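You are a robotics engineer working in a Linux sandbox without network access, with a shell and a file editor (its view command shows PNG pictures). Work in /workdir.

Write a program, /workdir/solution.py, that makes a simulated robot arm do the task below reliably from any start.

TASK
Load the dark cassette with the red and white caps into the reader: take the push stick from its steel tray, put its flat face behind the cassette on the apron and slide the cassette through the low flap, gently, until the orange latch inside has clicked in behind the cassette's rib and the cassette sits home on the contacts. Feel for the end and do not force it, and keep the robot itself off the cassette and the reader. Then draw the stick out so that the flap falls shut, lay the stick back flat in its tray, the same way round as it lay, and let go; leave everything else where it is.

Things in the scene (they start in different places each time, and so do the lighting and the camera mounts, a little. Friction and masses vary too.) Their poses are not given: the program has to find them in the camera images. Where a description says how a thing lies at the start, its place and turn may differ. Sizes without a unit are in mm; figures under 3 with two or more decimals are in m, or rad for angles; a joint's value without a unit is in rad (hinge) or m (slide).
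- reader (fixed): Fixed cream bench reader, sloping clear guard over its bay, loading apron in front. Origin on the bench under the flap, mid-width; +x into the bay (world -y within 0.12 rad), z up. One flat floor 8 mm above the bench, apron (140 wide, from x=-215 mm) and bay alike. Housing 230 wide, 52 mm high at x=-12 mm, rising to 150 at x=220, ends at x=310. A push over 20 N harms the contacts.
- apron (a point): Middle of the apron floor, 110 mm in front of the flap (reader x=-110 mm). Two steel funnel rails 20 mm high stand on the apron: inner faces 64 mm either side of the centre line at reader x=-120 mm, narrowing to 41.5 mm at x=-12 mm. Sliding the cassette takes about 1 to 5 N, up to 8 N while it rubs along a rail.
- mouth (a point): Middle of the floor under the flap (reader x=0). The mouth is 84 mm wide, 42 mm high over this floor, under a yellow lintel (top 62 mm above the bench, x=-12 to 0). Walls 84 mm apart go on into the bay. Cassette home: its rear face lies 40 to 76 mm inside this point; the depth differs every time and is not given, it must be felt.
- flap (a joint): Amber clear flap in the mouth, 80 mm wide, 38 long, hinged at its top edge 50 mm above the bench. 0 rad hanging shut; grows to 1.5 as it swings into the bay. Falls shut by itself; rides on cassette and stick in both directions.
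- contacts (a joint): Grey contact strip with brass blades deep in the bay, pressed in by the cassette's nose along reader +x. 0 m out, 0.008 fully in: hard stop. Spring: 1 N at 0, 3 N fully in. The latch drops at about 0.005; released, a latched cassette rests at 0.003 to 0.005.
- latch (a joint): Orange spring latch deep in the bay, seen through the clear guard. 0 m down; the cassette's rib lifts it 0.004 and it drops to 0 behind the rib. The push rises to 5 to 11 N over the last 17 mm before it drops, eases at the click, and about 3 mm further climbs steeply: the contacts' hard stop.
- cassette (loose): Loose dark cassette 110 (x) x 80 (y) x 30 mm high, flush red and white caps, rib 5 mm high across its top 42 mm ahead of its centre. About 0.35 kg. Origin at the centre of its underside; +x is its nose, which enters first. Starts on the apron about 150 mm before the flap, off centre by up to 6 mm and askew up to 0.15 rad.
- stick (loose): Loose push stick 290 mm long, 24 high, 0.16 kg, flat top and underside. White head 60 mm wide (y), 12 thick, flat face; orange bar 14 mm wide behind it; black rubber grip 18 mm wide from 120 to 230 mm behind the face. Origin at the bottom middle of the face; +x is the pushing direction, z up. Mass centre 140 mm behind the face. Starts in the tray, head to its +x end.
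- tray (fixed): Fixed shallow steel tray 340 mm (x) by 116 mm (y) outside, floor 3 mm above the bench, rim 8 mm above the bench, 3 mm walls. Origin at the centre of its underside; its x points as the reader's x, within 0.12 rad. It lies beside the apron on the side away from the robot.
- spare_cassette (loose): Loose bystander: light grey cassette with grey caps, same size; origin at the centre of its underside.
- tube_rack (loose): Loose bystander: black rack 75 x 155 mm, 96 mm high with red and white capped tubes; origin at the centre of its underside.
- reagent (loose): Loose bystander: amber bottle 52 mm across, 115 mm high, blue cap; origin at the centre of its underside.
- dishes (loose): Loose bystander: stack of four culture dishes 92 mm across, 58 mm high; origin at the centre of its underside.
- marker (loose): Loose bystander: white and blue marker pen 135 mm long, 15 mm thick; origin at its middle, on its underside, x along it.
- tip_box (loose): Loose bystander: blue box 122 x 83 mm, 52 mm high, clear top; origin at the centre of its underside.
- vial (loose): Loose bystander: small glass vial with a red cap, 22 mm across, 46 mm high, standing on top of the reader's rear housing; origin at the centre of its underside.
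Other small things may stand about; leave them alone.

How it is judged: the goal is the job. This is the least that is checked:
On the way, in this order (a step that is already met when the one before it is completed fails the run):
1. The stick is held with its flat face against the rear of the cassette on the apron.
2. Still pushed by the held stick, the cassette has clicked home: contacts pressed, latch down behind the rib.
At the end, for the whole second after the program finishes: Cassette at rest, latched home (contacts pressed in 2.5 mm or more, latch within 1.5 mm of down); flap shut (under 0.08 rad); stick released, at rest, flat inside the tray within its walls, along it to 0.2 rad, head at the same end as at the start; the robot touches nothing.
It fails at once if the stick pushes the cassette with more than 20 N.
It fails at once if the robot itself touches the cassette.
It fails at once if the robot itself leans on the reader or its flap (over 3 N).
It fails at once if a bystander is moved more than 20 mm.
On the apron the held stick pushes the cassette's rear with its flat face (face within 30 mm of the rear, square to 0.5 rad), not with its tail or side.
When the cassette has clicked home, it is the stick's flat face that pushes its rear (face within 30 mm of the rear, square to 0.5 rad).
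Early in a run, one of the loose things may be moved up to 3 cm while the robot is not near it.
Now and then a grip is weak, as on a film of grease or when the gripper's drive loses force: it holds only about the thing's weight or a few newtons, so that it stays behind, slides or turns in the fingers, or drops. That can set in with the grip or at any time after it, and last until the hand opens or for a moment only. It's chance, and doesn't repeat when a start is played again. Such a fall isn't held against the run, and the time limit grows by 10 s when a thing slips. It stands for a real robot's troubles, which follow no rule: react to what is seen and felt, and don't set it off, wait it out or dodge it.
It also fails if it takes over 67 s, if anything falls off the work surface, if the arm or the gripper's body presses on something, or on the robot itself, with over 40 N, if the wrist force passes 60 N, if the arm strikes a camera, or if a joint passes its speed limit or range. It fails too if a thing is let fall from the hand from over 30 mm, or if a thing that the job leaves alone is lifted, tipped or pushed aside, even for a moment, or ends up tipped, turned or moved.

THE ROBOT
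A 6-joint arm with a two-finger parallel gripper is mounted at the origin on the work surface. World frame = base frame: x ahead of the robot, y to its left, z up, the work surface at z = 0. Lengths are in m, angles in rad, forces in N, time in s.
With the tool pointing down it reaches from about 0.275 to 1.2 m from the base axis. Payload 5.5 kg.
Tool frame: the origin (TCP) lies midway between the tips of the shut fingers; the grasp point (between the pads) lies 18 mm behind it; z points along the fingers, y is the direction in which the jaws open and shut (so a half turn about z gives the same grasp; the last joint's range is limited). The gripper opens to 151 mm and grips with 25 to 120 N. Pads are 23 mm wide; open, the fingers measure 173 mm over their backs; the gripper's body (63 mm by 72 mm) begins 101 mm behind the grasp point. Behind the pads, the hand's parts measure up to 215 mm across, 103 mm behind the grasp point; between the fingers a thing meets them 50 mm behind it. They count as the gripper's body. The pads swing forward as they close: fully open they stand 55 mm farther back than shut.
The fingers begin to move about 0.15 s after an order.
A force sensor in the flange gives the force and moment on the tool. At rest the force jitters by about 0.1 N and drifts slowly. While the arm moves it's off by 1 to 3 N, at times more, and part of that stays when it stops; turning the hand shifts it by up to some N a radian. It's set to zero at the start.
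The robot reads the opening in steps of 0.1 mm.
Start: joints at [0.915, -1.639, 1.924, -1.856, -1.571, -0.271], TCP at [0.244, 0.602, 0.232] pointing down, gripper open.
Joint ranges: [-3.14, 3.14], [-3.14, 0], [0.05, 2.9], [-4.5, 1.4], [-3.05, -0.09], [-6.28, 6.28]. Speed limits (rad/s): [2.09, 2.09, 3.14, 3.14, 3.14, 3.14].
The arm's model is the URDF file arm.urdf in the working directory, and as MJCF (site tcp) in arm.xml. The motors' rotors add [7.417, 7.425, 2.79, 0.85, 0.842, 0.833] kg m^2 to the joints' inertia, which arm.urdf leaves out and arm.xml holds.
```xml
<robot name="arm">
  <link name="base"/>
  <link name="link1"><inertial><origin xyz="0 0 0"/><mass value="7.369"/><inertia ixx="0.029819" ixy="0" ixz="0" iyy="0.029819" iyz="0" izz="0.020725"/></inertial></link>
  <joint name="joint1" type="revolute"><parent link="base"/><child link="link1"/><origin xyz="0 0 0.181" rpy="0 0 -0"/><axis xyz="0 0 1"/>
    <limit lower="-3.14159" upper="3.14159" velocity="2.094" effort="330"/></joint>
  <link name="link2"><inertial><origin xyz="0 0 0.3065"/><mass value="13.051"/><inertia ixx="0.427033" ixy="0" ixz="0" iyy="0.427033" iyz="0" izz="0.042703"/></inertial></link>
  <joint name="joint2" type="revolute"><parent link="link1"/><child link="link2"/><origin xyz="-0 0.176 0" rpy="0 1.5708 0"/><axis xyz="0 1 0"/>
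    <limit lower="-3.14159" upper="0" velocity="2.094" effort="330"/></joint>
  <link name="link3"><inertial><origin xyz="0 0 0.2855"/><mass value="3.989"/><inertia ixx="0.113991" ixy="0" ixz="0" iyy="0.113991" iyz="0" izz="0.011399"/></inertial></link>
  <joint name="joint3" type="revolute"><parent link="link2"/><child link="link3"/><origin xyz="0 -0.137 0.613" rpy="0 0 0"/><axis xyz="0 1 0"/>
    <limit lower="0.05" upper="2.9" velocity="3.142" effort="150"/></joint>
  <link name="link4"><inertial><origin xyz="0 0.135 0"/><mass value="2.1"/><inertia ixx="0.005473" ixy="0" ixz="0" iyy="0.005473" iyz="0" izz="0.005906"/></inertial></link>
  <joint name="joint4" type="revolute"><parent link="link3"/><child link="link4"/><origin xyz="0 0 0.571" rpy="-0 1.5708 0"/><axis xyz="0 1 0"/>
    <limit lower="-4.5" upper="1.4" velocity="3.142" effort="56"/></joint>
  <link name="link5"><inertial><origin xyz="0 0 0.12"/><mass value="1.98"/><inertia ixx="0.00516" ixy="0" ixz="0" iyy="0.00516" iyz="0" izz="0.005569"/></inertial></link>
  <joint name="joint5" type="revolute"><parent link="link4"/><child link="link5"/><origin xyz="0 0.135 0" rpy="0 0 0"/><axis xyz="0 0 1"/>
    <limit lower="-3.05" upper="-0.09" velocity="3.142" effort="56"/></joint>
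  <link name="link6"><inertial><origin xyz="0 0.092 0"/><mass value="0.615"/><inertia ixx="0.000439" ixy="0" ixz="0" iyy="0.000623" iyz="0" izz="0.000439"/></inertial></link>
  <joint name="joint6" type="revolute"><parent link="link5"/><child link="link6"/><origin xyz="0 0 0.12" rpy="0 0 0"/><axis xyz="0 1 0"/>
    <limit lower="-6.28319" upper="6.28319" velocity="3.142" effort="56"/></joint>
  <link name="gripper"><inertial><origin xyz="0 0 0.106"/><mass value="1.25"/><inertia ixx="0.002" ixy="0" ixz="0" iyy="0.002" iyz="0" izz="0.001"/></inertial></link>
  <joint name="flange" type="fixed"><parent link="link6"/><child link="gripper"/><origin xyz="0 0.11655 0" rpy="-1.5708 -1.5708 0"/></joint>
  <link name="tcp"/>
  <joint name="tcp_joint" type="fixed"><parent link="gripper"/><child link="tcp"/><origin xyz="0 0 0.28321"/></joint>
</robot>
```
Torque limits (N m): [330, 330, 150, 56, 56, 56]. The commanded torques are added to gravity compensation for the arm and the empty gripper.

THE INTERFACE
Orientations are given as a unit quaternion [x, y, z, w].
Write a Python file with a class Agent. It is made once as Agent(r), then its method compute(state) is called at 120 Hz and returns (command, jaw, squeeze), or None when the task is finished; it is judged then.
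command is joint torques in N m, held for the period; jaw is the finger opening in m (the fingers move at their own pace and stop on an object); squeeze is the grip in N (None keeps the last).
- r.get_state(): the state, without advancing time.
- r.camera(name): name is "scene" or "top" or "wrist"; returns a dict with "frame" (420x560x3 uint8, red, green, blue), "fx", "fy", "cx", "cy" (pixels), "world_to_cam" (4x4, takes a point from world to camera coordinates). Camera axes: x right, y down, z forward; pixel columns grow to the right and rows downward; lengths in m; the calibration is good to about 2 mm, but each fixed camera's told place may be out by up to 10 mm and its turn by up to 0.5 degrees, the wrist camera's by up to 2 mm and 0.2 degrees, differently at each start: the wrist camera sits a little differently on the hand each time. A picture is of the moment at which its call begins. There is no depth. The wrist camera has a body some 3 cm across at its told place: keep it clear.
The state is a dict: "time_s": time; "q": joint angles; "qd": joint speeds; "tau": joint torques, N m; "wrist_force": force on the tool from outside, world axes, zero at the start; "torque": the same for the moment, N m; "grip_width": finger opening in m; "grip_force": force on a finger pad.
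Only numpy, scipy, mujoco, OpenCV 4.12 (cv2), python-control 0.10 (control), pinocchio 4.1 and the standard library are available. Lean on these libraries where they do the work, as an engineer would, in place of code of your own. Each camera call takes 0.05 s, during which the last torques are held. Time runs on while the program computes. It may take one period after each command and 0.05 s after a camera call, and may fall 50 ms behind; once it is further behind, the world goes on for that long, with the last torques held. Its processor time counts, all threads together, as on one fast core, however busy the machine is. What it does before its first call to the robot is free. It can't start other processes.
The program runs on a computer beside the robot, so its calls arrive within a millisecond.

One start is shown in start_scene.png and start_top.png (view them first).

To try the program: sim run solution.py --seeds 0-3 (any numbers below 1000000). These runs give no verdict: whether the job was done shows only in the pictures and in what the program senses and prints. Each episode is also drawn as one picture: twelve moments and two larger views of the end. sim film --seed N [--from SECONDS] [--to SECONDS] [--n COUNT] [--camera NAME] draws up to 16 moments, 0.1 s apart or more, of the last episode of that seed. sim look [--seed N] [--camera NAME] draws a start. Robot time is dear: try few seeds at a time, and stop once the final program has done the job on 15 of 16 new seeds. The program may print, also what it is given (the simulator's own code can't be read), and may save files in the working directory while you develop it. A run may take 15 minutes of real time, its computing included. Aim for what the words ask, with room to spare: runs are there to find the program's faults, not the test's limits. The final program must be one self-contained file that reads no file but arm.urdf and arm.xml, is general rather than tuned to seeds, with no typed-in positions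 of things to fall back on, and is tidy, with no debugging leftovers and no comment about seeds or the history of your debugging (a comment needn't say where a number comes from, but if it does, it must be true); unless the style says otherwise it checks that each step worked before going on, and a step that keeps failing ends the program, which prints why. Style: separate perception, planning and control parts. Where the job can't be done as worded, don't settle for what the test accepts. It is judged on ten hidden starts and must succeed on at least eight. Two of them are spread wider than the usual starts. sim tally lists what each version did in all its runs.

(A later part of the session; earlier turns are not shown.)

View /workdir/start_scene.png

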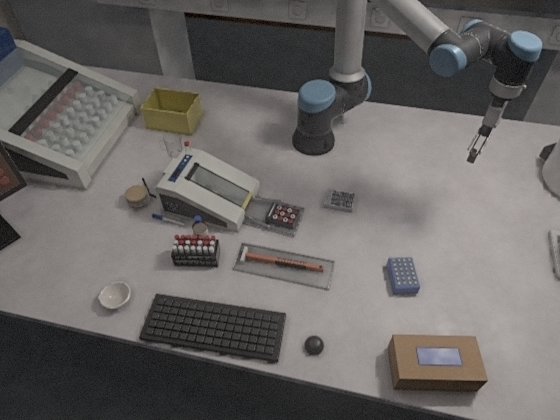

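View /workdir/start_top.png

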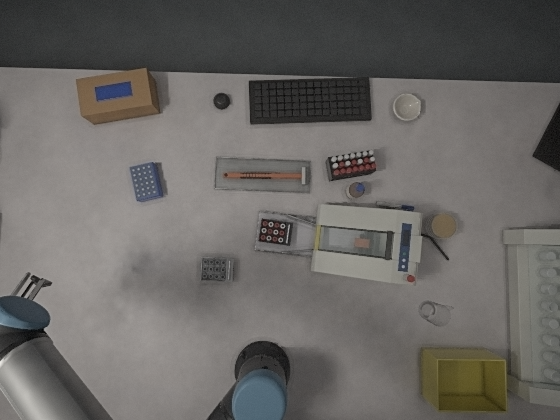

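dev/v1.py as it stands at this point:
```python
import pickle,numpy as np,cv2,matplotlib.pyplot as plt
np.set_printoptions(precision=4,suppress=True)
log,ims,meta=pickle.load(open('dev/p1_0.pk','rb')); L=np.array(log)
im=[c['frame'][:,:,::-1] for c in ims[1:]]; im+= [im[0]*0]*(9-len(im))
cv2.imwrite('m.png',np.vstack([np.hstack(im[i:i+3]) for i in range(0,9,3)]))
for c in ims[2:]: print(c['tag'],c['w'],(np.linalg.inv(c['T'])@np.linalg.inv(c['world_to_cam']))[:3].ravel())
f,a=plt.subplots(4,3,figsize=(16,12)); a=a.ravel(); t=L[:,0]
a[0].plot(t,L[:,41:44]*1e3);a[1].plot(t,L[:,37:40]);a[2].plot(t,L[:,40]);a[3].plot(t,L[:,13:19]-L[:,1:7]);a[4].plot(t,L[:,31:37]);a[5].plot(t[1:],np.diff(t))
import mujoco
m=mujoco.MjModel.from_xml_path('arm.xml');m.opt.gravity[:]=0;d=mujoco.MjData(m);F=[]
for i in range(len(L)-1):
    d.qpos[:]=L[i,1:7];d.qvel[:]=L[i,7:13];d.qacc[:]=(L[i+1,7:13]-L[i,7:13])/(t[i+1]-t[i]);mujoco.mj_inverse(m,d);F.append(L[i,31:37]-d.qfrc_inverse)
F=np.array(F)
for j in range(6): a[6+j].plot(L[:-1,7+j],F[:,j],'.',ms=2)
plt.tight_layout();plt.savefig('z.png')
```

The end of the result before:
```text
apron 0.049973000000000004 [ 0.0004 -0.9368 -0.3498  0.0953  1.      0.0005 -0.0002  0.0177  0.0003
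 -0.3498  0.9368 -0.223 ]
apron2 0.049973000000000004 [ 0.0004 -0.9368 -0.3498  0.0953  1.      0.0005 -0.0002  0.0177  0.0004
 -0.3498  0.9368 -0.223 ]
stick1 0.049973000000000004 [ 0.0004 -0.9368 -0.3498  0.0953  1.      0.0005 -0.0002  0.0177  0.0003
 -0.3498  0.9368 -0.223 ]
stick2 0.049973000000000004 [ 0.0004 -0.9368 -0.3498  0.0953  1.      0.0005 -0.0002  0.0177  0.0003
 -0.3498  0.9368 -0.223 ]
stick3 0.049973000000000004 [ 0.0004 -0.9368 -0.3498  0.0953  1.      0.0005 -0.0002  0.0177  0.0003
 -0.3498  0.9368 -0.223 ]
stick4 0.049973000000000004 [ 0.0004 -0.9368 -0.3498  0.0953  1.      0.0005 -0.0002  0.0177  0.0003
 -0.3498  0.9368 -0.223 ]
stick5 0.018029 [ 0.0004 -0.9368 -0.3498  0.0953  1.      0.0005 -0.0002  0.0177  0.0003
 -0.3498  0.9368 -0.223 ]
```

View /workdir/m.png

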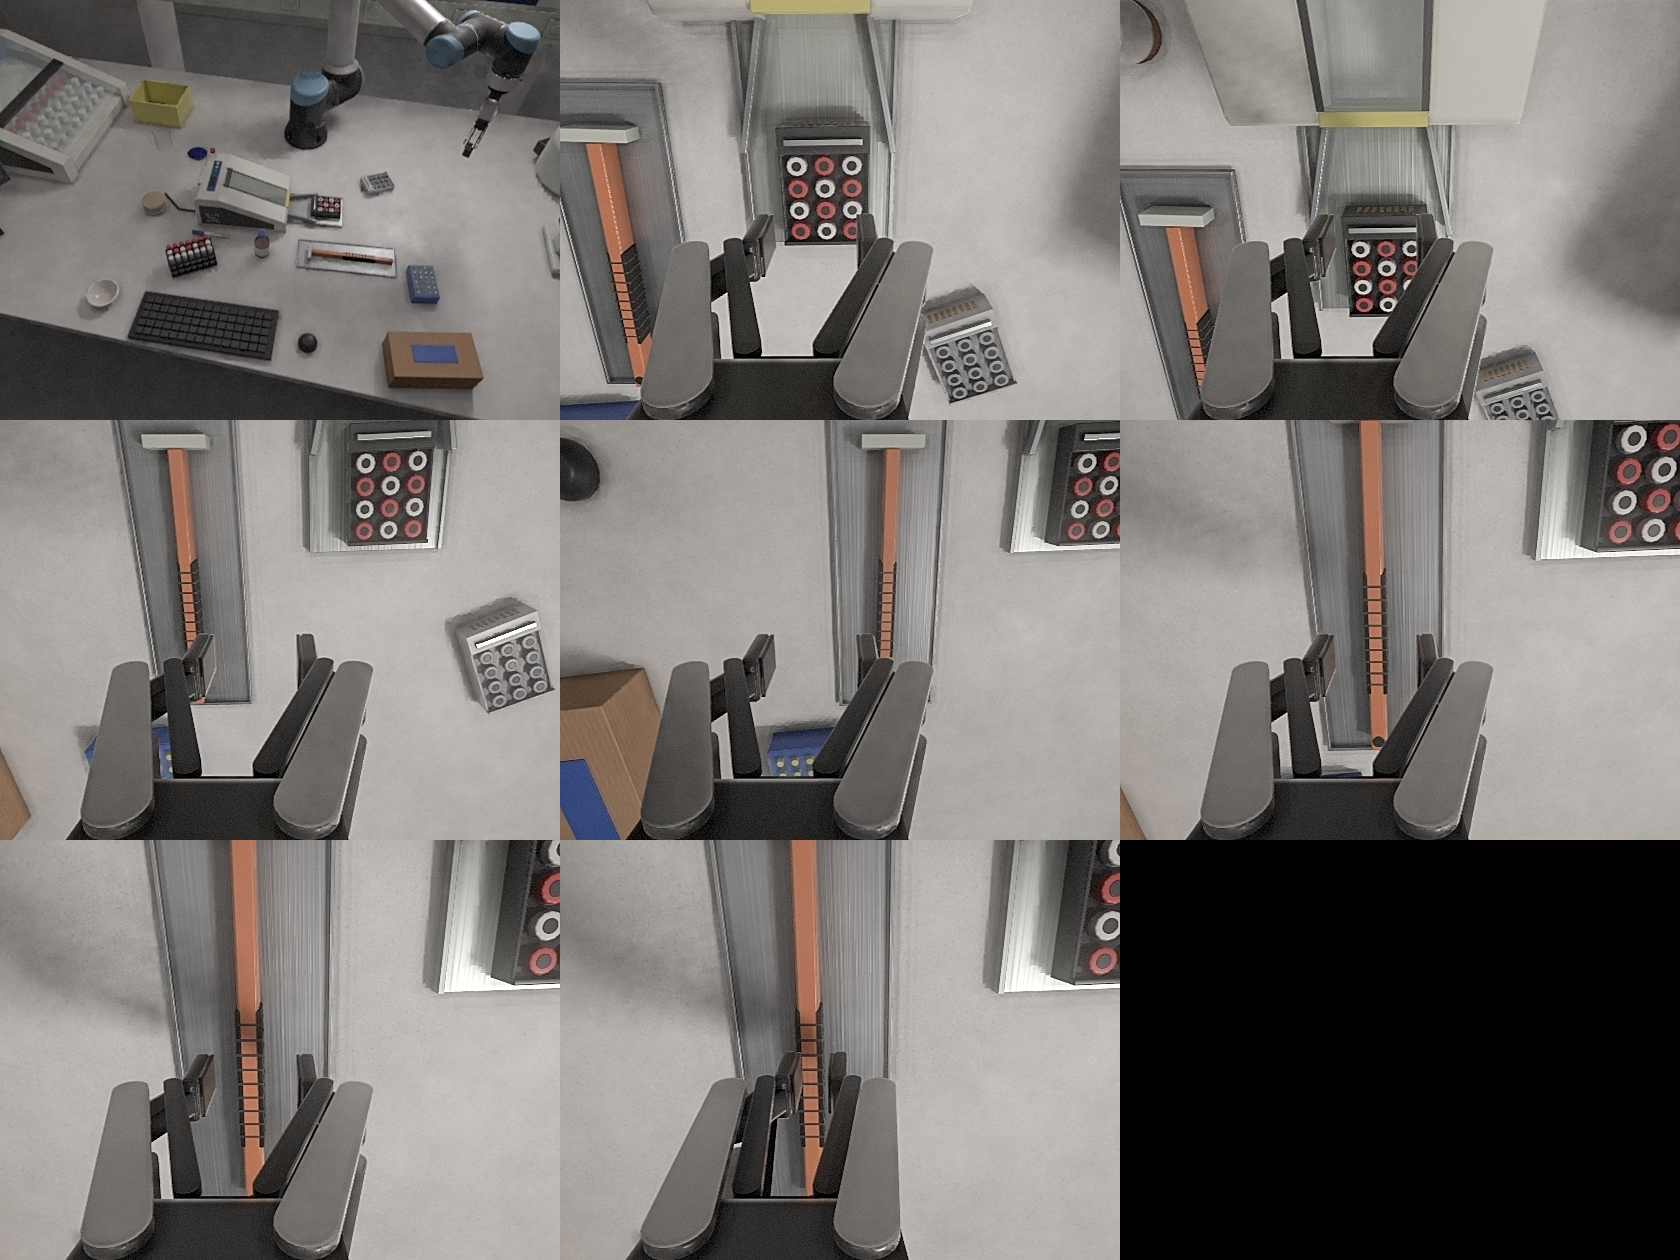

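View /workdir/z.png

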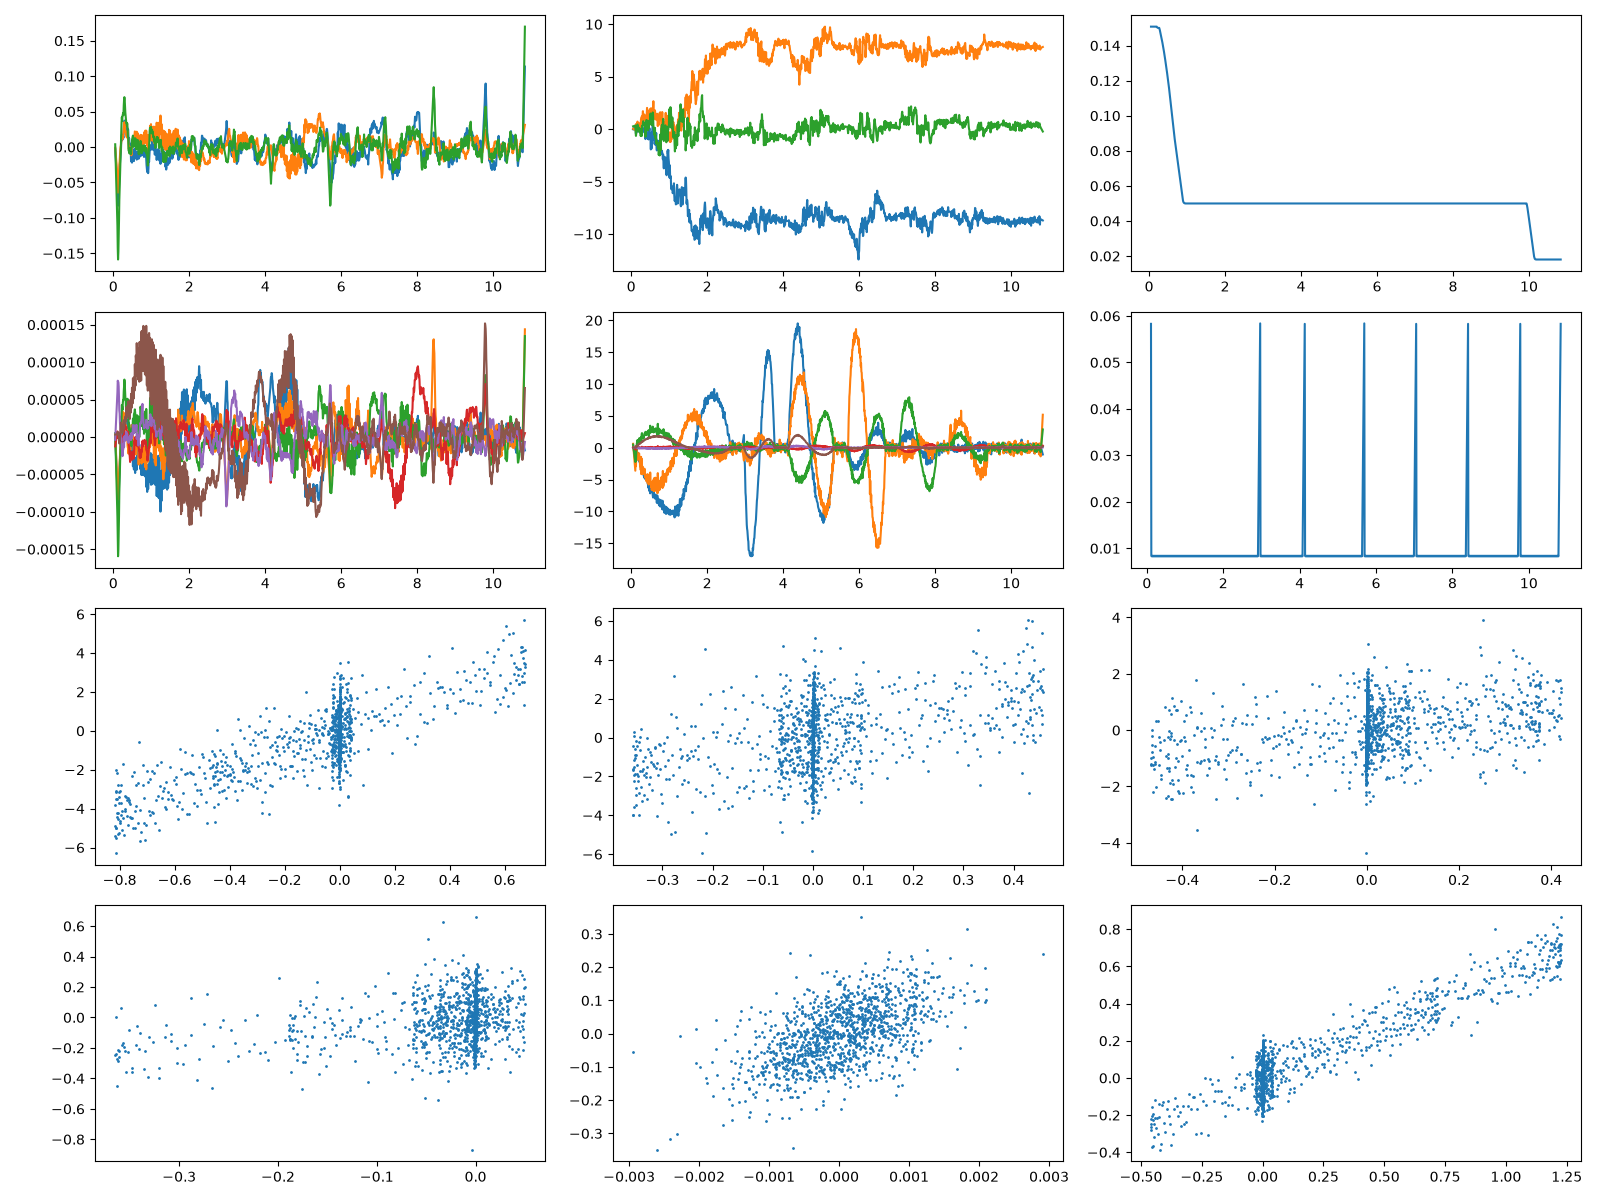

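```bash
cd /workdir; cat > dev/v2.py <<'E'
import pickle,numpy as np,cv2,matplotlib.pyplot as plt
log,ims,(ST,RD)=pickle.load(open('dev/p1_0.pk','rb')); I={c['tag']:c for c in ims}
def rect(c,T,z,x0,x1,y0,y1,res=.0003):
    K=np.array([[c['fx'],0,c['cx']],[0,c['fy'],c['cy']],[0,0,1]]); P=K@(c['world_to_cam']@T)[:3]
    H=P@np.array([[res,0,x0],[0,res,y0],[0,0,z],[0,0,1]])
    return cv2.warpPerspective(c['frame'],H,(int((x1-x0)/res),int((y1-y0)/res)),flags=cv2.INTER_CUBIC|cv2.WARP_INVERSE_MAP),np.array([x0,x1,y0,y1])*1e3
f,a=plt.subplots(4,1,figsize=(18,14))
for ax,n in zip(a,['stick1','stick2','stick3','stick5']):
    im,e=rect(I[n],ST,.024,-.31,.02,-.035,.035); ax.imshow(im,extent=e,origin='lower'); ax.set_xticks(np.arange(-310,20,10))
plt.tight_layout();plt.savefig('m.png')
f,a=plt.subplots(2,2,figsize=(18,14));a=a.ravel()
for ax,(n,z,b) in zip(a,[('apron',.038,(-.23,-.07,-.07,.07)),('stick1',.038,(-.23,-.07,-.07,.07)),('apron2',.062,(-.06,.1,-.07,.07)),('apron',.062,(-.06,.1,-.07,.07))]):
    im,e=rect(I[n],RD,z,*b); ax.imshow(im,extent=e,origin='lower'); ax.set_xticks(np.arange(e[0],e[1],10))
plt.tight_layout();plt.savefig('z.png')
E
python3 dev/v2.py
```

View /workdir/m.png

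View /workdir/z.png

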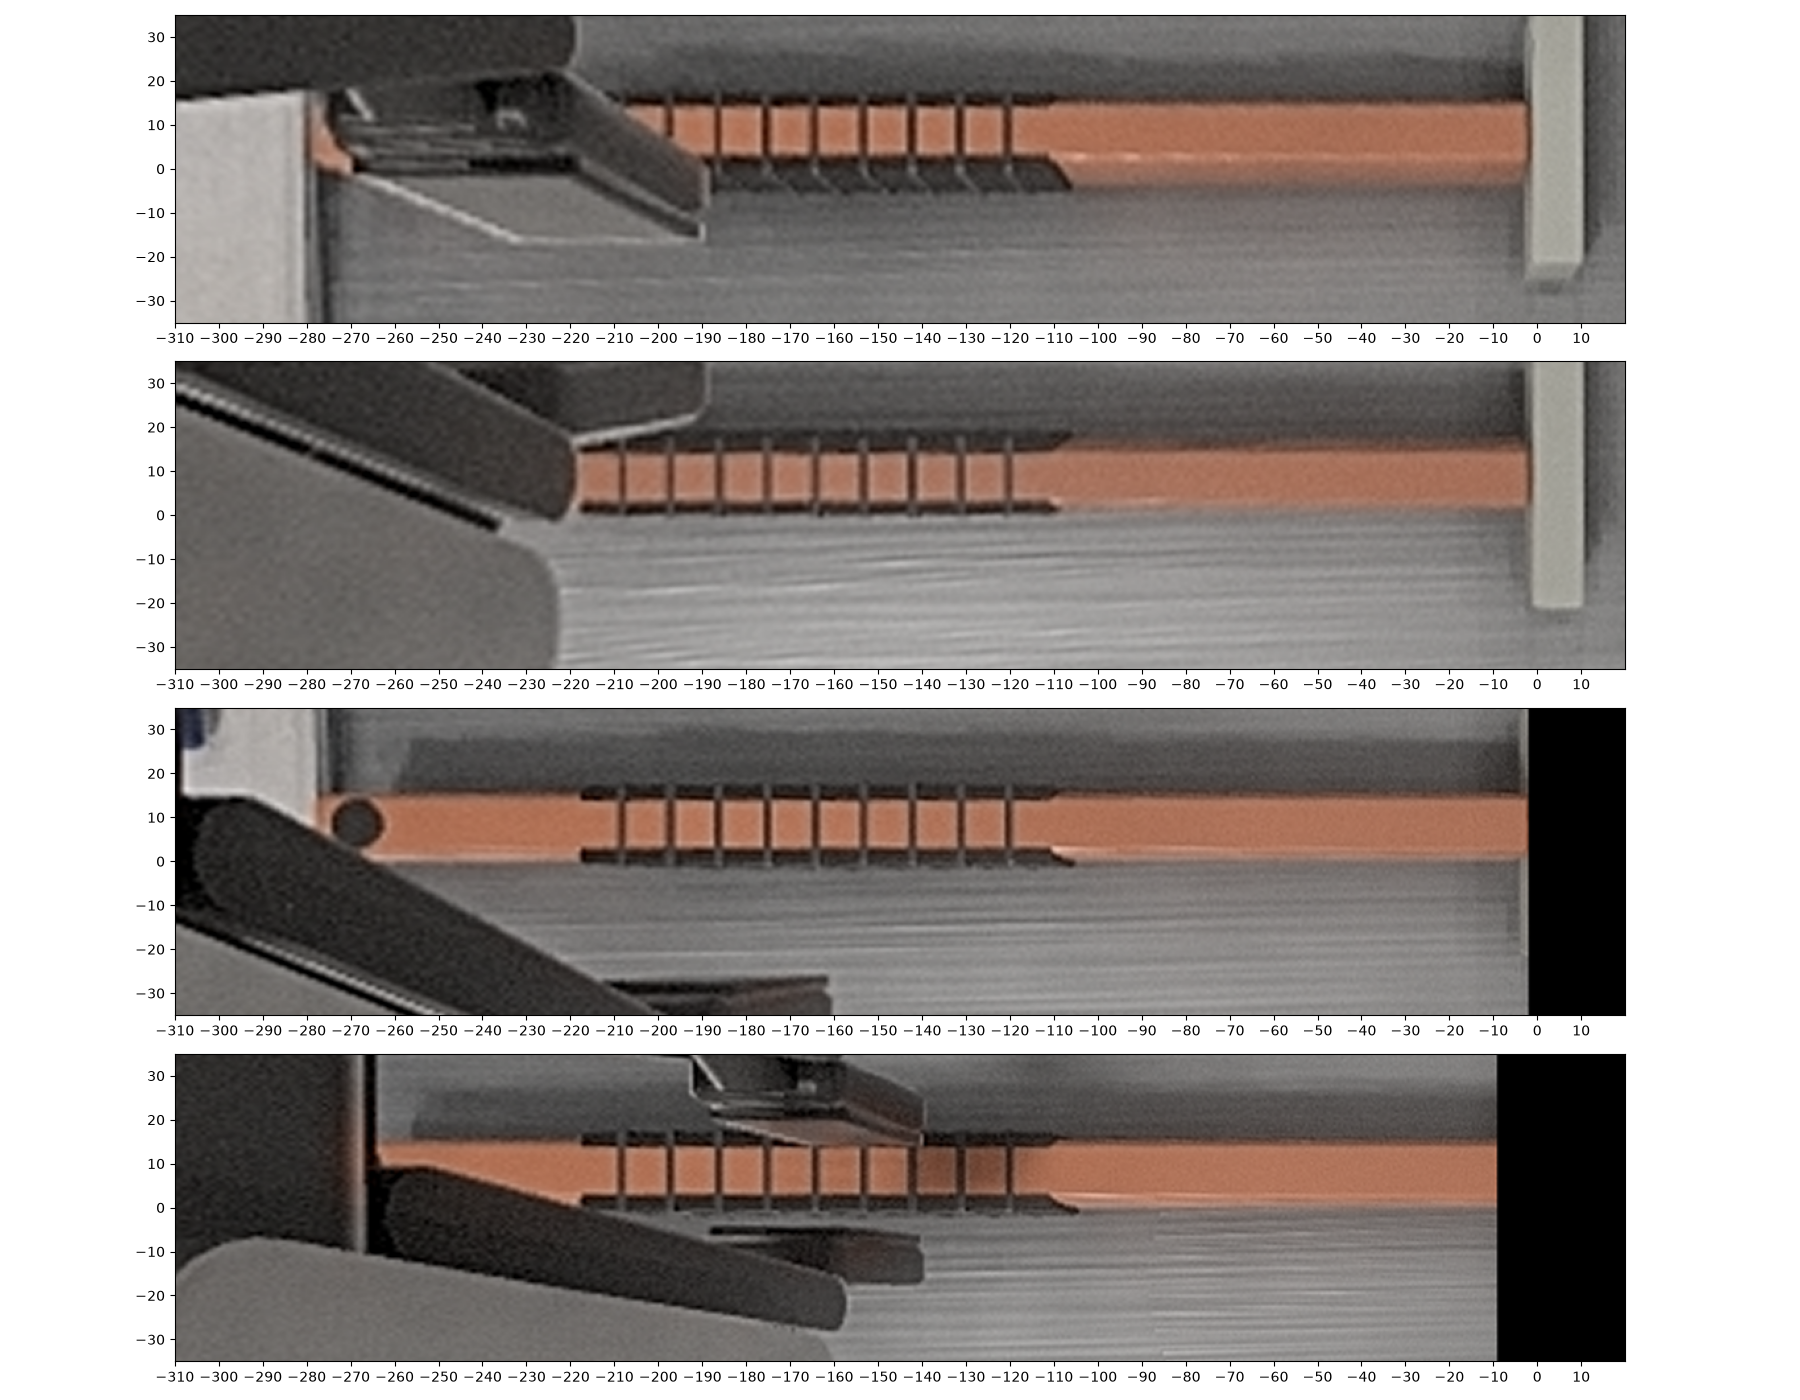

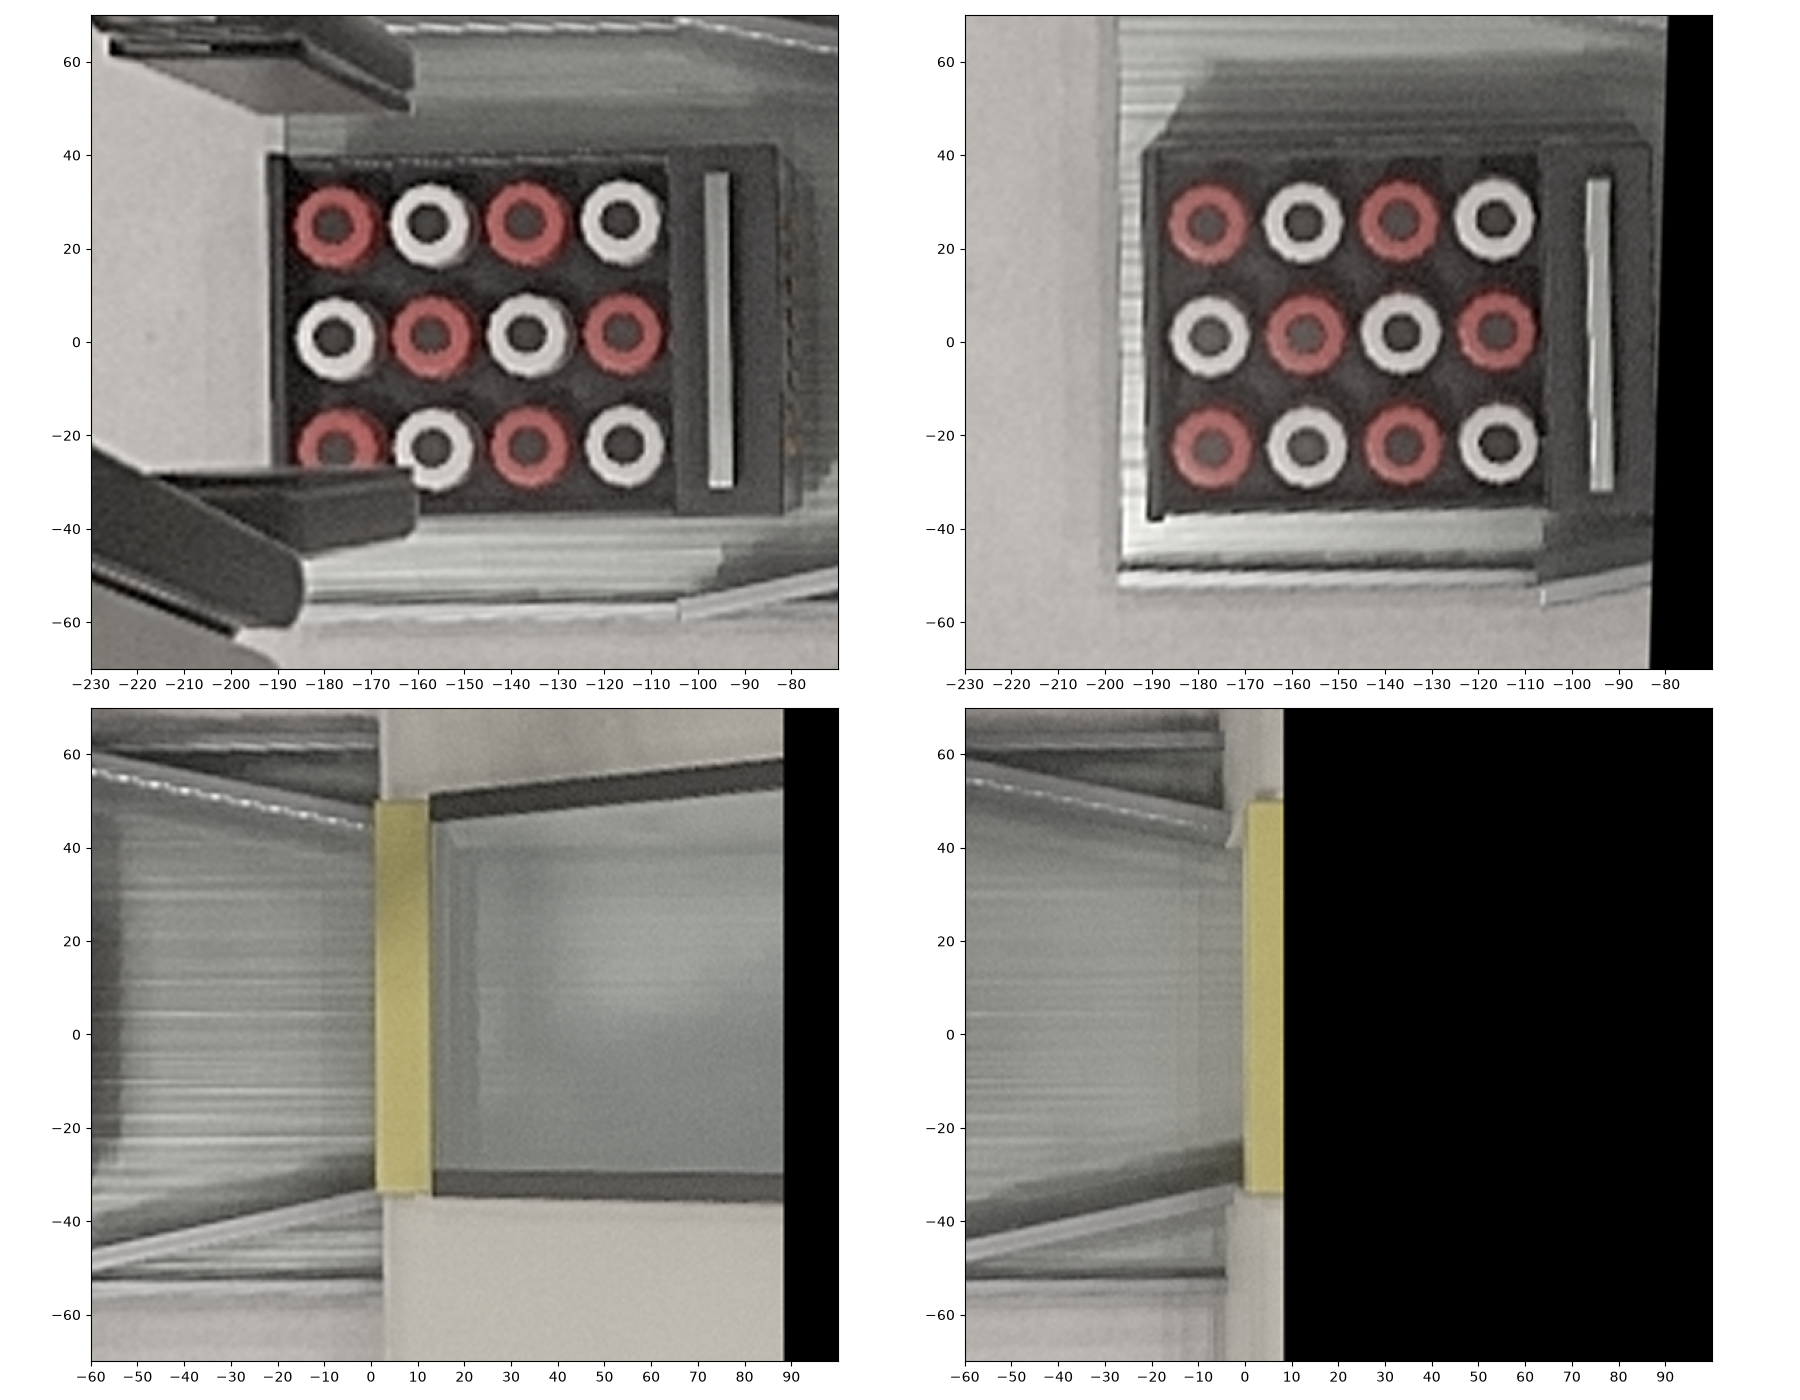

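```bash
cd /workdir; cat > dev/v3.py <<'E'
import pickle,numpy as np,mujoco,matplotlib.pyplot as plt
log,ims,meta=pickle.load(open('dev/p1_0.pk','rb')); L=np.array(log); t=L[:,0]
m=mujoco.MjModel.from_xml_path('arm.xml');m.opt.gravity[:]=0;d=mujoco.MjData(m);F=[];Js=[]
for i in range(len(L)-1):
    d.qpos[:]=L[i,1:7];d.qvel[:]=L[i,7:13];d.qacc[:]=(L[i+1,7:13]-L[i,7:13])/(t[i+1]-t[i]);mujoco.mj_inverse(m,d);F.append(L[i,31:37]-d.qfrc_inverse)
    J=np.zeros((6,6)); mujoco.mj_jacSite(m,d,J[:3],J[3:],0);Js.append(J)
F=np.array(F);V=L[:-1,19:25];D=np.zeros(6)
for j in range(6):
    A=np.c_[V[:,j],np.tanh(V[:,j]/.01),np.ones(len(V))];c=np.linalg.lstsq(A,F[:,j],rcond=None)[0];print(j,c);D[j]=c[0]
D[4]=D[3]
W=np.array([np.linalg.solve(J.T,-(f-D*v)) for J,f,v in zip(Js,F,V)]);y=np.zeros(6);Y=[]
for i,w in enumerate(W): y=y+(w-y)*(1-np.exp(-(t[i+1]-t[i])/.04));Y.append(y)
Y=np.array(Y);print(Y.std(0),L[:,7:13][-100:].std(0))
f,a=plt.subplots(2,figsize=(14,7));a[0].plot(t[1:],Y[:,:3]);a[1].plot(t,L[:,37:40]);plt.savefig('z.png')
E
python3 dev/v3.py
```

View /workdir/z.png

```text
0 [ 5.01953415e+00 -1.04500831e-03 -7.96859516e-05]
1 [ 4.81083073e+00 -6.23344119e-03 -1.92627407e-03]
2 [1.85561435e+00 5.55163441e-03 1.28027490e-03]
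3 [ 5.99313556e-01 -1.12264971e-03 -3.11374752e-04]
4 [-2.85616661e+04  2.85828324e+02 -2.22997592e-04]
5 [ 5.54626239e-01 -3.64616897e-05 -3.81513426e-04]
[0.31253821 0.27768818 0.23511414 0.10884569 0.11236886 0.01251791] [0.00065117 0.00087682 0.00103993 0.00065644 0.00065157 0.0007907 ]
```

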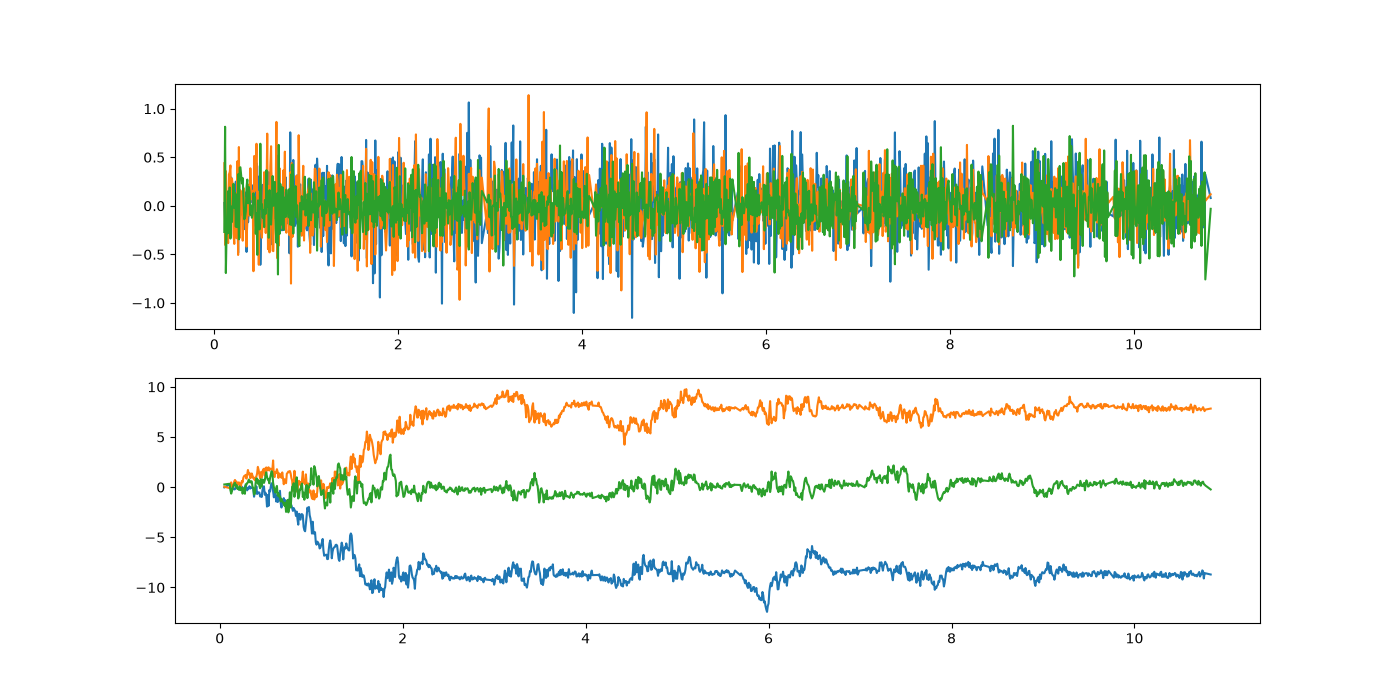

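```bash
cd /workdir; cat > solution.py <<'E'
"""Load the cassette into the reader with the push stick, then put the stick back.

Perception  finds reader, stick, tray and cassette in camera pictures.
Planning    turns those poses into viewpoints, grasps and routes.
Control     tracks hand paths with joint torques and estimates the force on the hand.
Job         runs the steps, checks each one and recovers when the stick slips.

Poses are 4x4 matrices; units are m, rad, N and s.
"""
from collections import namedtuple

import cv2
import mujoco
import numpy as np
from scipy import ndimage
from scipy.optimize import least_squares
from scipy.spatial.transform import Rotation

cv2.setNumThreads(1)
inv = np.linalg.inv

# Shapes of the things, each in its own frame.
FLOOR_Z = 0.008
LINTEL_Z, LINTEL_DEPTH, LINTEL_WIDTH = 0.062, 0.012, 0.084
RAILS_START_X = -0.120
HOME_NEAREST, HOME_DEEPEST = 0.040, 0.076
CASSETTE_LENGTH, CASSETTE_HEIGHT = 0.110, 0.030
RED_CAPS = np.array([(-41, -24), (-41, 24), (-20.5, 0), (0, -24), (0, 24), (20.5, 0)]) * 1e-3
CAP_RADIUS = 0.008
STICK_LENGTH, STICK_HEIGHT, STICK_BALANCE = 0.290, 0.024, 0.140
HEAD_THICKNESS, HEAD_WIDTH, BAR_WIDTH, GRIP_WIDTH = 0.012, 0.060, 0.014, 0.018
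GRIP_MIDDLE_X, GRIP_STRIPE_WIDTH = -0.175, 0.012
RIB_PITCH = 0.011
RIBS_X = GRIP_MIDDLE_X + RIB_PITCH * np.arange(-4, 5)
TRAY_LENGTH, TRAY_WIDTH, TRAY_WALL, TRAY_FLOOR_Z, TRAY_RIM_Z = 0.340, 0.116, 0.003, 0.003, 0.008


def pose(x=0.0, y=0.0, z=0.0, yaw=0.0, pitch=0.0):
    cy, sy, cp, sp = np.cos(yaw), np.sin(yaw), np.cos(pitch), np.sin(pitch)
    return np.array([[cy * cp, -sy, cy * sp, x], [sy * cp, cy, sy * sp, y], [-sp, 0, cp, z], [0, 0, 0, 1]])


def coords(T):
    """The x, y, z, yaw and pitch of a pose."""
    return np.array([*T[:3, 3], np.arctan2(T[1, 0], T[0, 0]), -np.arcsin(np.clip(T[2, 0], -1, 1))])


def level(T, z):
    """The same place and heading, level, at height z."""
    x, y, _, yaw, _ = coords(T)
    return pose(x, y, z, yaw)


def transform(T, points):
    return np.asarray(points) @ T[:3, :3].T + T[:3, 3]


def turn_between(A, B):
    """World rotation vector that takes the axes of A to those of B."""
    return Rotation.from_matrix(B[:3, :3] @ A[:3, :3].T).as_rotvec()


# ------------------------------------------------------------------ perception

RED, ORANGE, YELLOW, GREY = np.array([[1, 0, 0], [1, -1, 0], [0, 1, -1], [1 / 3, 1 / 3, 1 / 3]], np.float32)

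Edges = namedtuple("Edges", "points outward colour is_line")
Sightings = namedtuple("Sightings", "view points pixels normals")


class View:
    """A white-balanced picture and its geometry, expressed in the frame `origin`."""

    def __init__(self, shot, origin=np.eye(4)):
        rgb = shot["frame"].astype(np.float32)
        self.rgb = rgb / np.percentile(rgb[::8, ::8], 60, axis=(0, 1)).astype(np.float32)
        K = np.array([[shot["fx"], 0, shot["cx"]], [0, shot["fy"], shot["cy"]], [0, 0, 1]])
        to_camera = shot["world_to_cam"] @ origin
        self.projection = K @ to_camera[:3]
        self.eye = inv(to_camera)[:3, 3]

    def project(self, points):
        p = points @ self.projection[:, :3].T + self.projection[:, 3]
        return p[..., :2] / p[..., 2:]

    def on_plane(self, pixels, z):
        rays = np.c_[pixels, np.ones(len(pixels))] @ inv(self.projection[:, :3]).T
        return self.eye + rays * ((z - self.eye[2]) / rays[:, 2:])

    def sample(self, points):
        """Colours at a two-dimensional array of points."""
        pixels = self.project(points).astype(np.float32)
        return cv2.remap(self.rgb, pixels, None, cv2.INTER_LINEAR, borderMode=cv2.BORDER_REPLICATE)

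    def plan(self, T, xs, ys, z):
        """Colours on the grid xs (columns) by ys (rows) at height z in the frame T."""
        x, y = np.meshgrid(xs, ys)
        return self.sample(transform(T, np.dstack([x, y, np.full_like(x, z)])))

    def smoothed(self):
        return cv2.GaussianBlur(self.rgb, (3, 3), 0)


def chroma(rgb):
    """Red over green and green over blue, both relative to the brightness."""
    r, g, b = np.moveaxis(rgb, -1, 0)
    total = r + g + b + 0.15
    return (r - g) / total, (g - b) / total


def is_orange(rgb):
    red, yellow = chroma(rgb)
    return (red > 0.04) & (yellow > 0.015) & (yellow < 1.2 * red)


def is_yellow(rgb):
    red, yellow = chroma(rgb)
    return (yellow > 0.04) & (red < 0.6 * yellow)


def strips(view, mask, z):
    """Yield (centre, heading, length, width) of each patch of the mask, taken to lie at height z."""
    count, labels, stats, _ = cv2.connectedComponentsWithStats(mask.astype(np.uint8))
    for label in range(1, count):
        u0, v0, w, h, area = stats[label]
        if area < 40:
            continue
        v, u = np.nonzero(labels[v0:v0 + h, u0:u0 + w] == label)
        points = view.on_plane(np.c_[u + u0, v + v0], z)[:, :2]
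        spread, axes = np.linalg.eigh(np.cov(points.T))
        width, length = np.sqrt(12 * np.abs(spread))
        yield points.mean(axis=0), np.arctan2(axes[1, 1], axes[0, 1]), length, width


def inward(heading):
    """Of a line's two headings, the one towards world -y, which is how reader and stick point."""
    return heading % np.pi - np.pi


def edge(start, end, count, outward, colour, is_line=False):
    """Sample points along a model edge: the colour falls going outward, or dips on a dark line."""
    return Edges(np.linspace(start, end, count), np.tile(outward, (count, 1)),
                 np.tile(colour, (count, 1)), np.full(count, is_line))


def join(parts):
    return Edges(*map(np.concatenate, zip(*parts)))


def sight_edges(view, T, edges, reach):
    """Search across each model edge, placed at T, for where the picture shows it."""
    step = 0.00025
    offsets = np.arange(-reach - 8 * step, reach + 8.5 * step, step)
    across = edges.points[:, None] + offsets[:, None] * edges.outward[:, None]
    profile = np.einsum("nkc,nc->nk", view.sample(transform(T, across)), edges.colour)
    fall = -8 * ndimage.gaussian_filter1d(profile, 3.5, order=1, mode="nearest")
    dip = 30 * ndimage.gaussian_filter1d(profile, 3.5, order=2, mode="nearest")
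    response = np.where(edges.is_line[:, None], dip, fall)[:, 8:-8]
    peak = response.argmax(axis=1)
    seen = np.nonzero((response.max(axis=1) > 0.05) & (peak > 0) & (peak < response.shape[1] - 1))[0]
    left, middle, right = (response[seen, peak[seen] + k] for k in (-1, 0, 1))
    shift = offsets[8 + peak[seen]] + step * 0.5 * (left - right) / (left - 2 * middle + right - 1e-9)
    found = edges.points[seen] + shift[:, None] * edges.outward[seen]
    pixels = view.project(transform(T, found))
    along = view.project(transform(T, found + 0.001 * np.cross(edges.outward[seen], [0, 0, 1]))) - pixels
    normals = along[:, ::-1] * [1, -1] / np.linalg.norm(along, axis=1, keepdims=True)
    return Sightings(view, edges.points[seen], pixels, normals)


def fit_pose(T, sightings, leeway):
    """Move T, within `leeway` per coordinate, onto the sightings; also give the share that agree."""
    def misses(change):
        moved = T @ pose(*(change * leeway))
        return np.concatenate([((s.view.project(transform(moved, s.points)) - s.pixels) * s.normals).sum(axis=1)
                               for s in sightings])

    change = least_squares(lambda c: np.r_[misses(c), 0.3 * c], np.zeros(5), loss="soft_l1", f_scale=0.3,
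                           ftol=1e-4, max_nfev=20).x
    agree = np.abs(misses(change)) < 1.2
    return T @ pose(*(change * leeway)), agree.sum() / max(len(agree), 20)


def spot_reader(view):
    """Rough reader pose from its yellow lintel, or None."""
    candidates = []
    for centre, heading, length, width in strips(view, is_yellow(view.smoothed()), LINTEL_Z):
        yaw = inward(heading + np.pi / 2)
        if abs(length - LINTEL_WIDTH) < 0.025 and 0.006 < width < 0.032 and abs(yaw + np.pi / 2) < 0.5:
            candidates.append((abs(length - LINTEL_WIDTH), pose(*centre, 0, yaw) @ pose(LINTEL_DEPTH / 2)))
    return min(candidates, key=lambda c: c[0])[1] if candidates else None


def locate_reader(view):
    """Reader pose from a close view of the lintel's top, or None."""
    T = spot_reader(view)
    if T is None:
        return None
    x, y, z = -LINTEL_DEPTH, LINTEL_WIDTH / 2, LINTEL_Z
    edges = join([edge((0, -0.9 * y, z), (0, 0.9 * y, z), 25, (1, 0, 0), YELLOW),
                  edge((x, -0.9 * y, z), (x, 0.9 * y, z), 25, (-1, 0, 0), YELLOW),
                  edge((0.2 * x, y, z), (0.8 * x, y, z), 6, (0, 1, 0), YELLOW),
                  edge((0.2 * x, -y, z), (0.8 * x, -y, z), 6, (0, -1, 0), YELLOW)])
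    for reach in (0.005, 0.003):
        T, agree = fit_pose(T, [sight_edges(view, T, edges, reach)], np.array([0.01, 0.01, 0, 0.1, 0]))
    return T if agree > 0.6 else None


def spot_stick(view):
    """Rough stick poses from the orange bars in the picture, longest bar first."""
    mask = cv2.morphologyEx(is_orange(view.smoothed()).astype(np.uint8), cv2.MORPH_CLOSE, np.ones((5, 5)))
    bars = [s for s in strips(view, mask, TRAY_FLOOR_Z + STICK_HEIGHT) if 0.06 < s[2] < 0.36 and 0.008 < s[3] < 0.035]
    return [pose(*centre, TRAY_FLOOR_Z, inward(heading)) @ pose((STICK_LENGTH + HEAD_THICKNESS) / 2)
            for centre, heading, _, _ in sorted(bars, key=lambda s: -s[2])]


def match_ribs(view, T, reach):
    """Slide T along its axis, and towards the camera, until the grip's ribs match; None if they never do."""
    step, flank = 0.0005, 7
    xs = GRIP_MIDDLE_X + np.arange(-reach - 0.055, reach + 0.055, step)
    ys = np.array([-0.004, -0.002, 0, 0.002, 0.004])
    rgb = view.plan(T, xs, ys, STICK_HEIGHT)
    red, orange = rgb[..., 0], is_orange(rgb)
    beside = np.minimum(np.roll(red, flank, 1), np.roll(red, -flank, 1))
    on_bar = np.roll(orange, flank, 1) & np.roll(orange, -flank, 1)
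    dark = ndimage.maximum_filter1d(np.clip(1 - red / (beside + 1e-3), 0, 0.3) / 0.3, 3)
    evidence = np.where(on_bar, dark - 0.25, 0).mean(axis=0)
    scales = np.arange(0.9, 1.15, 0.01)
    combs = xs[:, None, None] + scales[:, None] * (RIBS_X - GRIP_MIDDLE_X)
    score = np.interp(combs, xs, evidence, left=0, right=0).sum(axis=2)
    i, k = np.unravel_index(score.argmax(), score.shape)
    if score[i, k] < 1.8:
        return None
    middle = view.eye + (transform(T, (xs[i], 0, STICK_HEIGHT)) - view.eye) / scales[k]
    return pose(*(middle - transform(T, (GRIP_MIDDLE_X, 0, STICK_HEIGHT)))) @ T


def sight_stick(view, T, reach):
    """Sight the ribs, the stripe between the rubber cheeks, the bar's outline and the head's back."""
    top, stripe = STICK_HEIGHT, GRIP_STRIPE_WIDTH / 2
    parts = [edge((x, -0.003, top), (x, 0.003, top), 4, (1, 0, 0), RED, is_line=True) for x in RIBS_X]
    parts.append(edge((-HEAD_THICKNESS, -0.003, top), (-HEAD_THICKNESS, 0.003, top), 4, (1, 0, 0), ORANGE))
    eye_y = transform(inv(T), view.eye)[1]
    for side in (-1, 1):
        y, z = side * BAR_WIDTH / 2, 0 if side * eye_y > BAR_WIDTH / 2 else top
        parts.append(edge((-0.108, y, z), (-0.020, y, z), 16, (0, side, 0), ORANGE))
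        parts.append(edge((-0.268, y, z), (-0.240, y, z), 5, (0, side, 0), ORANGE))
        parts.append(edge((RIBS_X[0] + RIB_PITCH / 2, side * stripe, top),
                          (RIBS_X[-1] - RIB_PITCH / 2, side * stripe, top), 8, (0, side, 0), RED))
    return sight_edges(view, T, join(parts), reach)


STICK_LEEWAY = np.array([0.01, 0.01, 0.01, 0.1, 0.03])


def find_stick(view):
    """Pose of the lying stick from one close view, or None."""
    for guess in spot_stick(view)[:3]:
        T = match_ribs(view, guess, 0.15)
        if T is not None:
            T, agree = fit_pose(T, [sight_stick(view, T, 0.005)], STICK_LEEWAY)
            if agree > 0.5:
                return T
    return None


def triangulate_stick(views, estimates):
    """Stick pose that suits all views, or None if they disagree."""
    T, _ = fit_pose(estimates[-1], [sight_stick(v, e, 0.003) for v, e in zip(views, estimates)], STICK_LEEWAY)
    T, agree = fit_pose(T, [sight_stick(v, T, 0.003) for v in views], STICK_LEEWAY)
    same_place = np.linalg.norm(estimates[0][:2, 3] - estimates[-1][:2, 3]) < 0.012
    return T if agree > 0.75 and same_place else None


def held_stick(view, expected):
    """Pose of the stick between the fingers, from a view in the hand's frame, or None."""
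    T = match_ribs(view, expected, 0.04)
    if T is None:
        return None
    T = expected @ pose(coords(inv(expected) @ T)[0]) if np.linalg.norm((T - expected)[:3, 3]) < 0.003 else T
    for reach in (0.004, 0.002):
        T, agree = fit_pose(T, [sight_stick(view, T, reach)], np.array([0.01, 0.003, 0.01, 0.01, 0.03]))
    return T if agree > 0.5 else None


def locate_tray(view, stick):
    """Tray pose from the rim around the stick lying in it, or None."""
    step = 0.001
    xs, ys = np.arange(-210, 211) * step, np.arange(-110, 111) * step
    middle = level(stick @ pose(-STICK_LENGTH / 2), 0)

    def rim_pair(grey, positions, size):
        """Middle and contrast of two parallel rims, `size` apart outside, that run down the columns."""
        slope = np.abs(np.median(np.gradient(np.log(grey + 0.05), axis=1), axis=0))
        slope = ndimage.gaussian_filter1d(slope, 1.5)
        rims = [np.interp(positions + side * (size - TRAY_WALL) / 2, positions, slope, 0, 0) for side in (-1, 1)]
        score = np.sqrt(rims[0] * rims[1])
        return score.max(), positions[score.argmax()]

    fits = [(*rim_pair((view.plan(middle @ pose(yaw=yaw), xs[90:-60:6], ys, TRAY_RIM_Z) @ GREY).T, ys, TRAY_WIDTH), yaw)
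            for yaw in np.arange(-0.25, 0.25, 0.008)]
    sides, y, yaw = max(fits)
    T = middle @ pose(yaw=yaw) @ pose(y=y)
    ends, x = rim_pair(view.plan(T, xs, ys[60:-60:2], TRAY_RIM_Z) @ GREY, xs, TRAY_LENGTH)
    print("tray", sides, ends)
    return T @ pose(x) if min(sides, ends) > 0.01 else None


def locate_cassette(view, reader):
    """Cassette pose in the reader's frame from its pattern of red caps, or None."""
    step, half = 0.0015, 40
    xs, ys = np.arange(-0.28, 0.03, step), np.arange(-0.105, 0.105, step)
    red, yellow = chroma(view.plan(reader, xs, ys, FLOOR_Z + CASSETTE_HEIGHT))
    redness = np.clip(red - 2 * np.abs(yellow), 0, 0.1).astype(np.float32)
    best = (0.0, None)
    for yaw in np.arange(-0.4, 0.41, 0.04):
        caps = np.zeros((2 * half + 1, 2 * half + 1), np.float32)
        for cap in RED_CAPS @ pose(yaw=yaw)[:2, :2].T:
            cv2.circle(caps, np.round(16 * (half + cap / step)).astype(int), int(16 * CAP_RADIUS / step), 1, -1, shift=4)
        _, score, _, (u, v) = cv2.minMaxLoc(cv2.matchTemplate(redness, caps, cv2.TM_CCOEFF_NORMED))
        if score > best[0]:
            best = (score, pose(xs[u + half], ys[v + half], FLOOR_Z, yaw))
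    print("cassette", best[0])
    return best[1] if best[0] > 0.55 else None
E
cat > dev/t1.py <<'E'
import sys,pickle,time;sys.path.insert(0,'.')
from solution import *
np.set_printoptions(precision=4,suppress=True)
log,ims,(ST,RD)=pickle.load(open('dev/p1_0.pk','rb')); I={c['tag']:c for c in ims}
def tm(n,f,*a):
    t=time.process_time();r=f(*a);print(n,'%.0fms'%((time.process_time()-t)*1e3),coords(r) if isinstance(r,np.ndarray) else '' if r is not None else None);return r
V={k:tm('view',View,c) for k,c in I.items()}
tm('spot',spot_reader,V['top']);print([coords(t) for t in spot_stick(V['top'])])
R=tm('reader',locate_reader,V['apron2'])
E={k:tm(k,find_stick,V[k]) for k in ['stick1','stick2','stick3','stick4','stick5','apron']}
for p in [('stick1','stick2'),('stick1','stick3'),('stick2','stick3')]: S=tm(p,triangulate_stick,[V[k] for k in p],[E[k] for k in p])
for k in ['stick1','stick2','stick3','top']: tm('tray',locate_tray,V[k],S)
for k in ['stick1','stick2','apron','apron2','top']: tm('cas',locate_cassette,V[k],R)
tm('held',held_stick,V['stick5'],S)
E
python3 dev/t1.py
```

```text
view 5ms 
view 3ms 
view 3ms 
view 2ms 
view 3ms 
view 2ms 
view 2ms 
view 2ms 
view 2ms 
spot 4ms [ 0.4244  0.0108  0.     -1.4755 -0.    ]
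[array([ 0.6105,  0.1261,  0.003 , -1.4966, -0.    ])]
reader 11ms [ 0.4334 -0.0014  0.     -1.463  -0.    ]
stick1 14ms [ 0.6199  0.1171  0.0018 -1.4954  0.0046]
stick2 16ms [ 0.6189  0.1169  0.0015 -1.4988  0.0052]
stick3 16ms [ 0.6219  0.1255 -0.0293 -1.4858  0.1145]
stick4 17ms [ 0.6224  0.1268 -0.0302 -1.4832  0.1171]
stick5 17ms [ 0.6224  0.1265 -0.0291 -1.4836  0.1135]
apron 15ms [ 0.6181  0.1166  0.0034 -1.4996  0.0027]
('stick1', 'stick2') 9ms [ 0.6194  0.1168  0.003  -1.4975 -0.0011]
('stick1', 'stick3') 9ms [ 0.6203  0.1177 -0.0009 -1.4938  0.0136]
('stick2', 'stick3') 9ms [ 0.6193  0.1169  0.0018 -1.4978  0.0041]
tray 0.1242355009951032 0.015840744859963646
tray 46ms [ 0.6057  0.2823  0.     -1.4758 -0.    ]
tray 0.12500942255196812 0.011878074006673048
tray 46ms [ 0.6094  0.2957  0.     -1.4758 -0.    ]
tray 0.10208132991973673 0.008292591889231773
tray 44ms None
tray 0.05073792952744528 0.06724564488087661
tray 48ms [ 0.5987  0.2606  0.     -1.4758 -0.    ]
cassette 0.7991762161254883
cas 13ms [-0.1495 -0.0045  0.008  -0.      0.    ]
cassette 0.47919854521751404
cas 12ms None
cassette 0.7532265186309814
cas 11ms [-0.1495 -0.0045  0.008  -0.      0.    ]
cassette 0.6488724946975708
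cas 11ms [-0.148  -0.0045  0.008  -0.      0.    ]
cassette 1.0
cas 12ms [-0.0475 -0.039   0.008  -0.4     0.    ]
held 15ms [ 0.6225  0.1269 -0.0306 -1.4815  0.1206]
```

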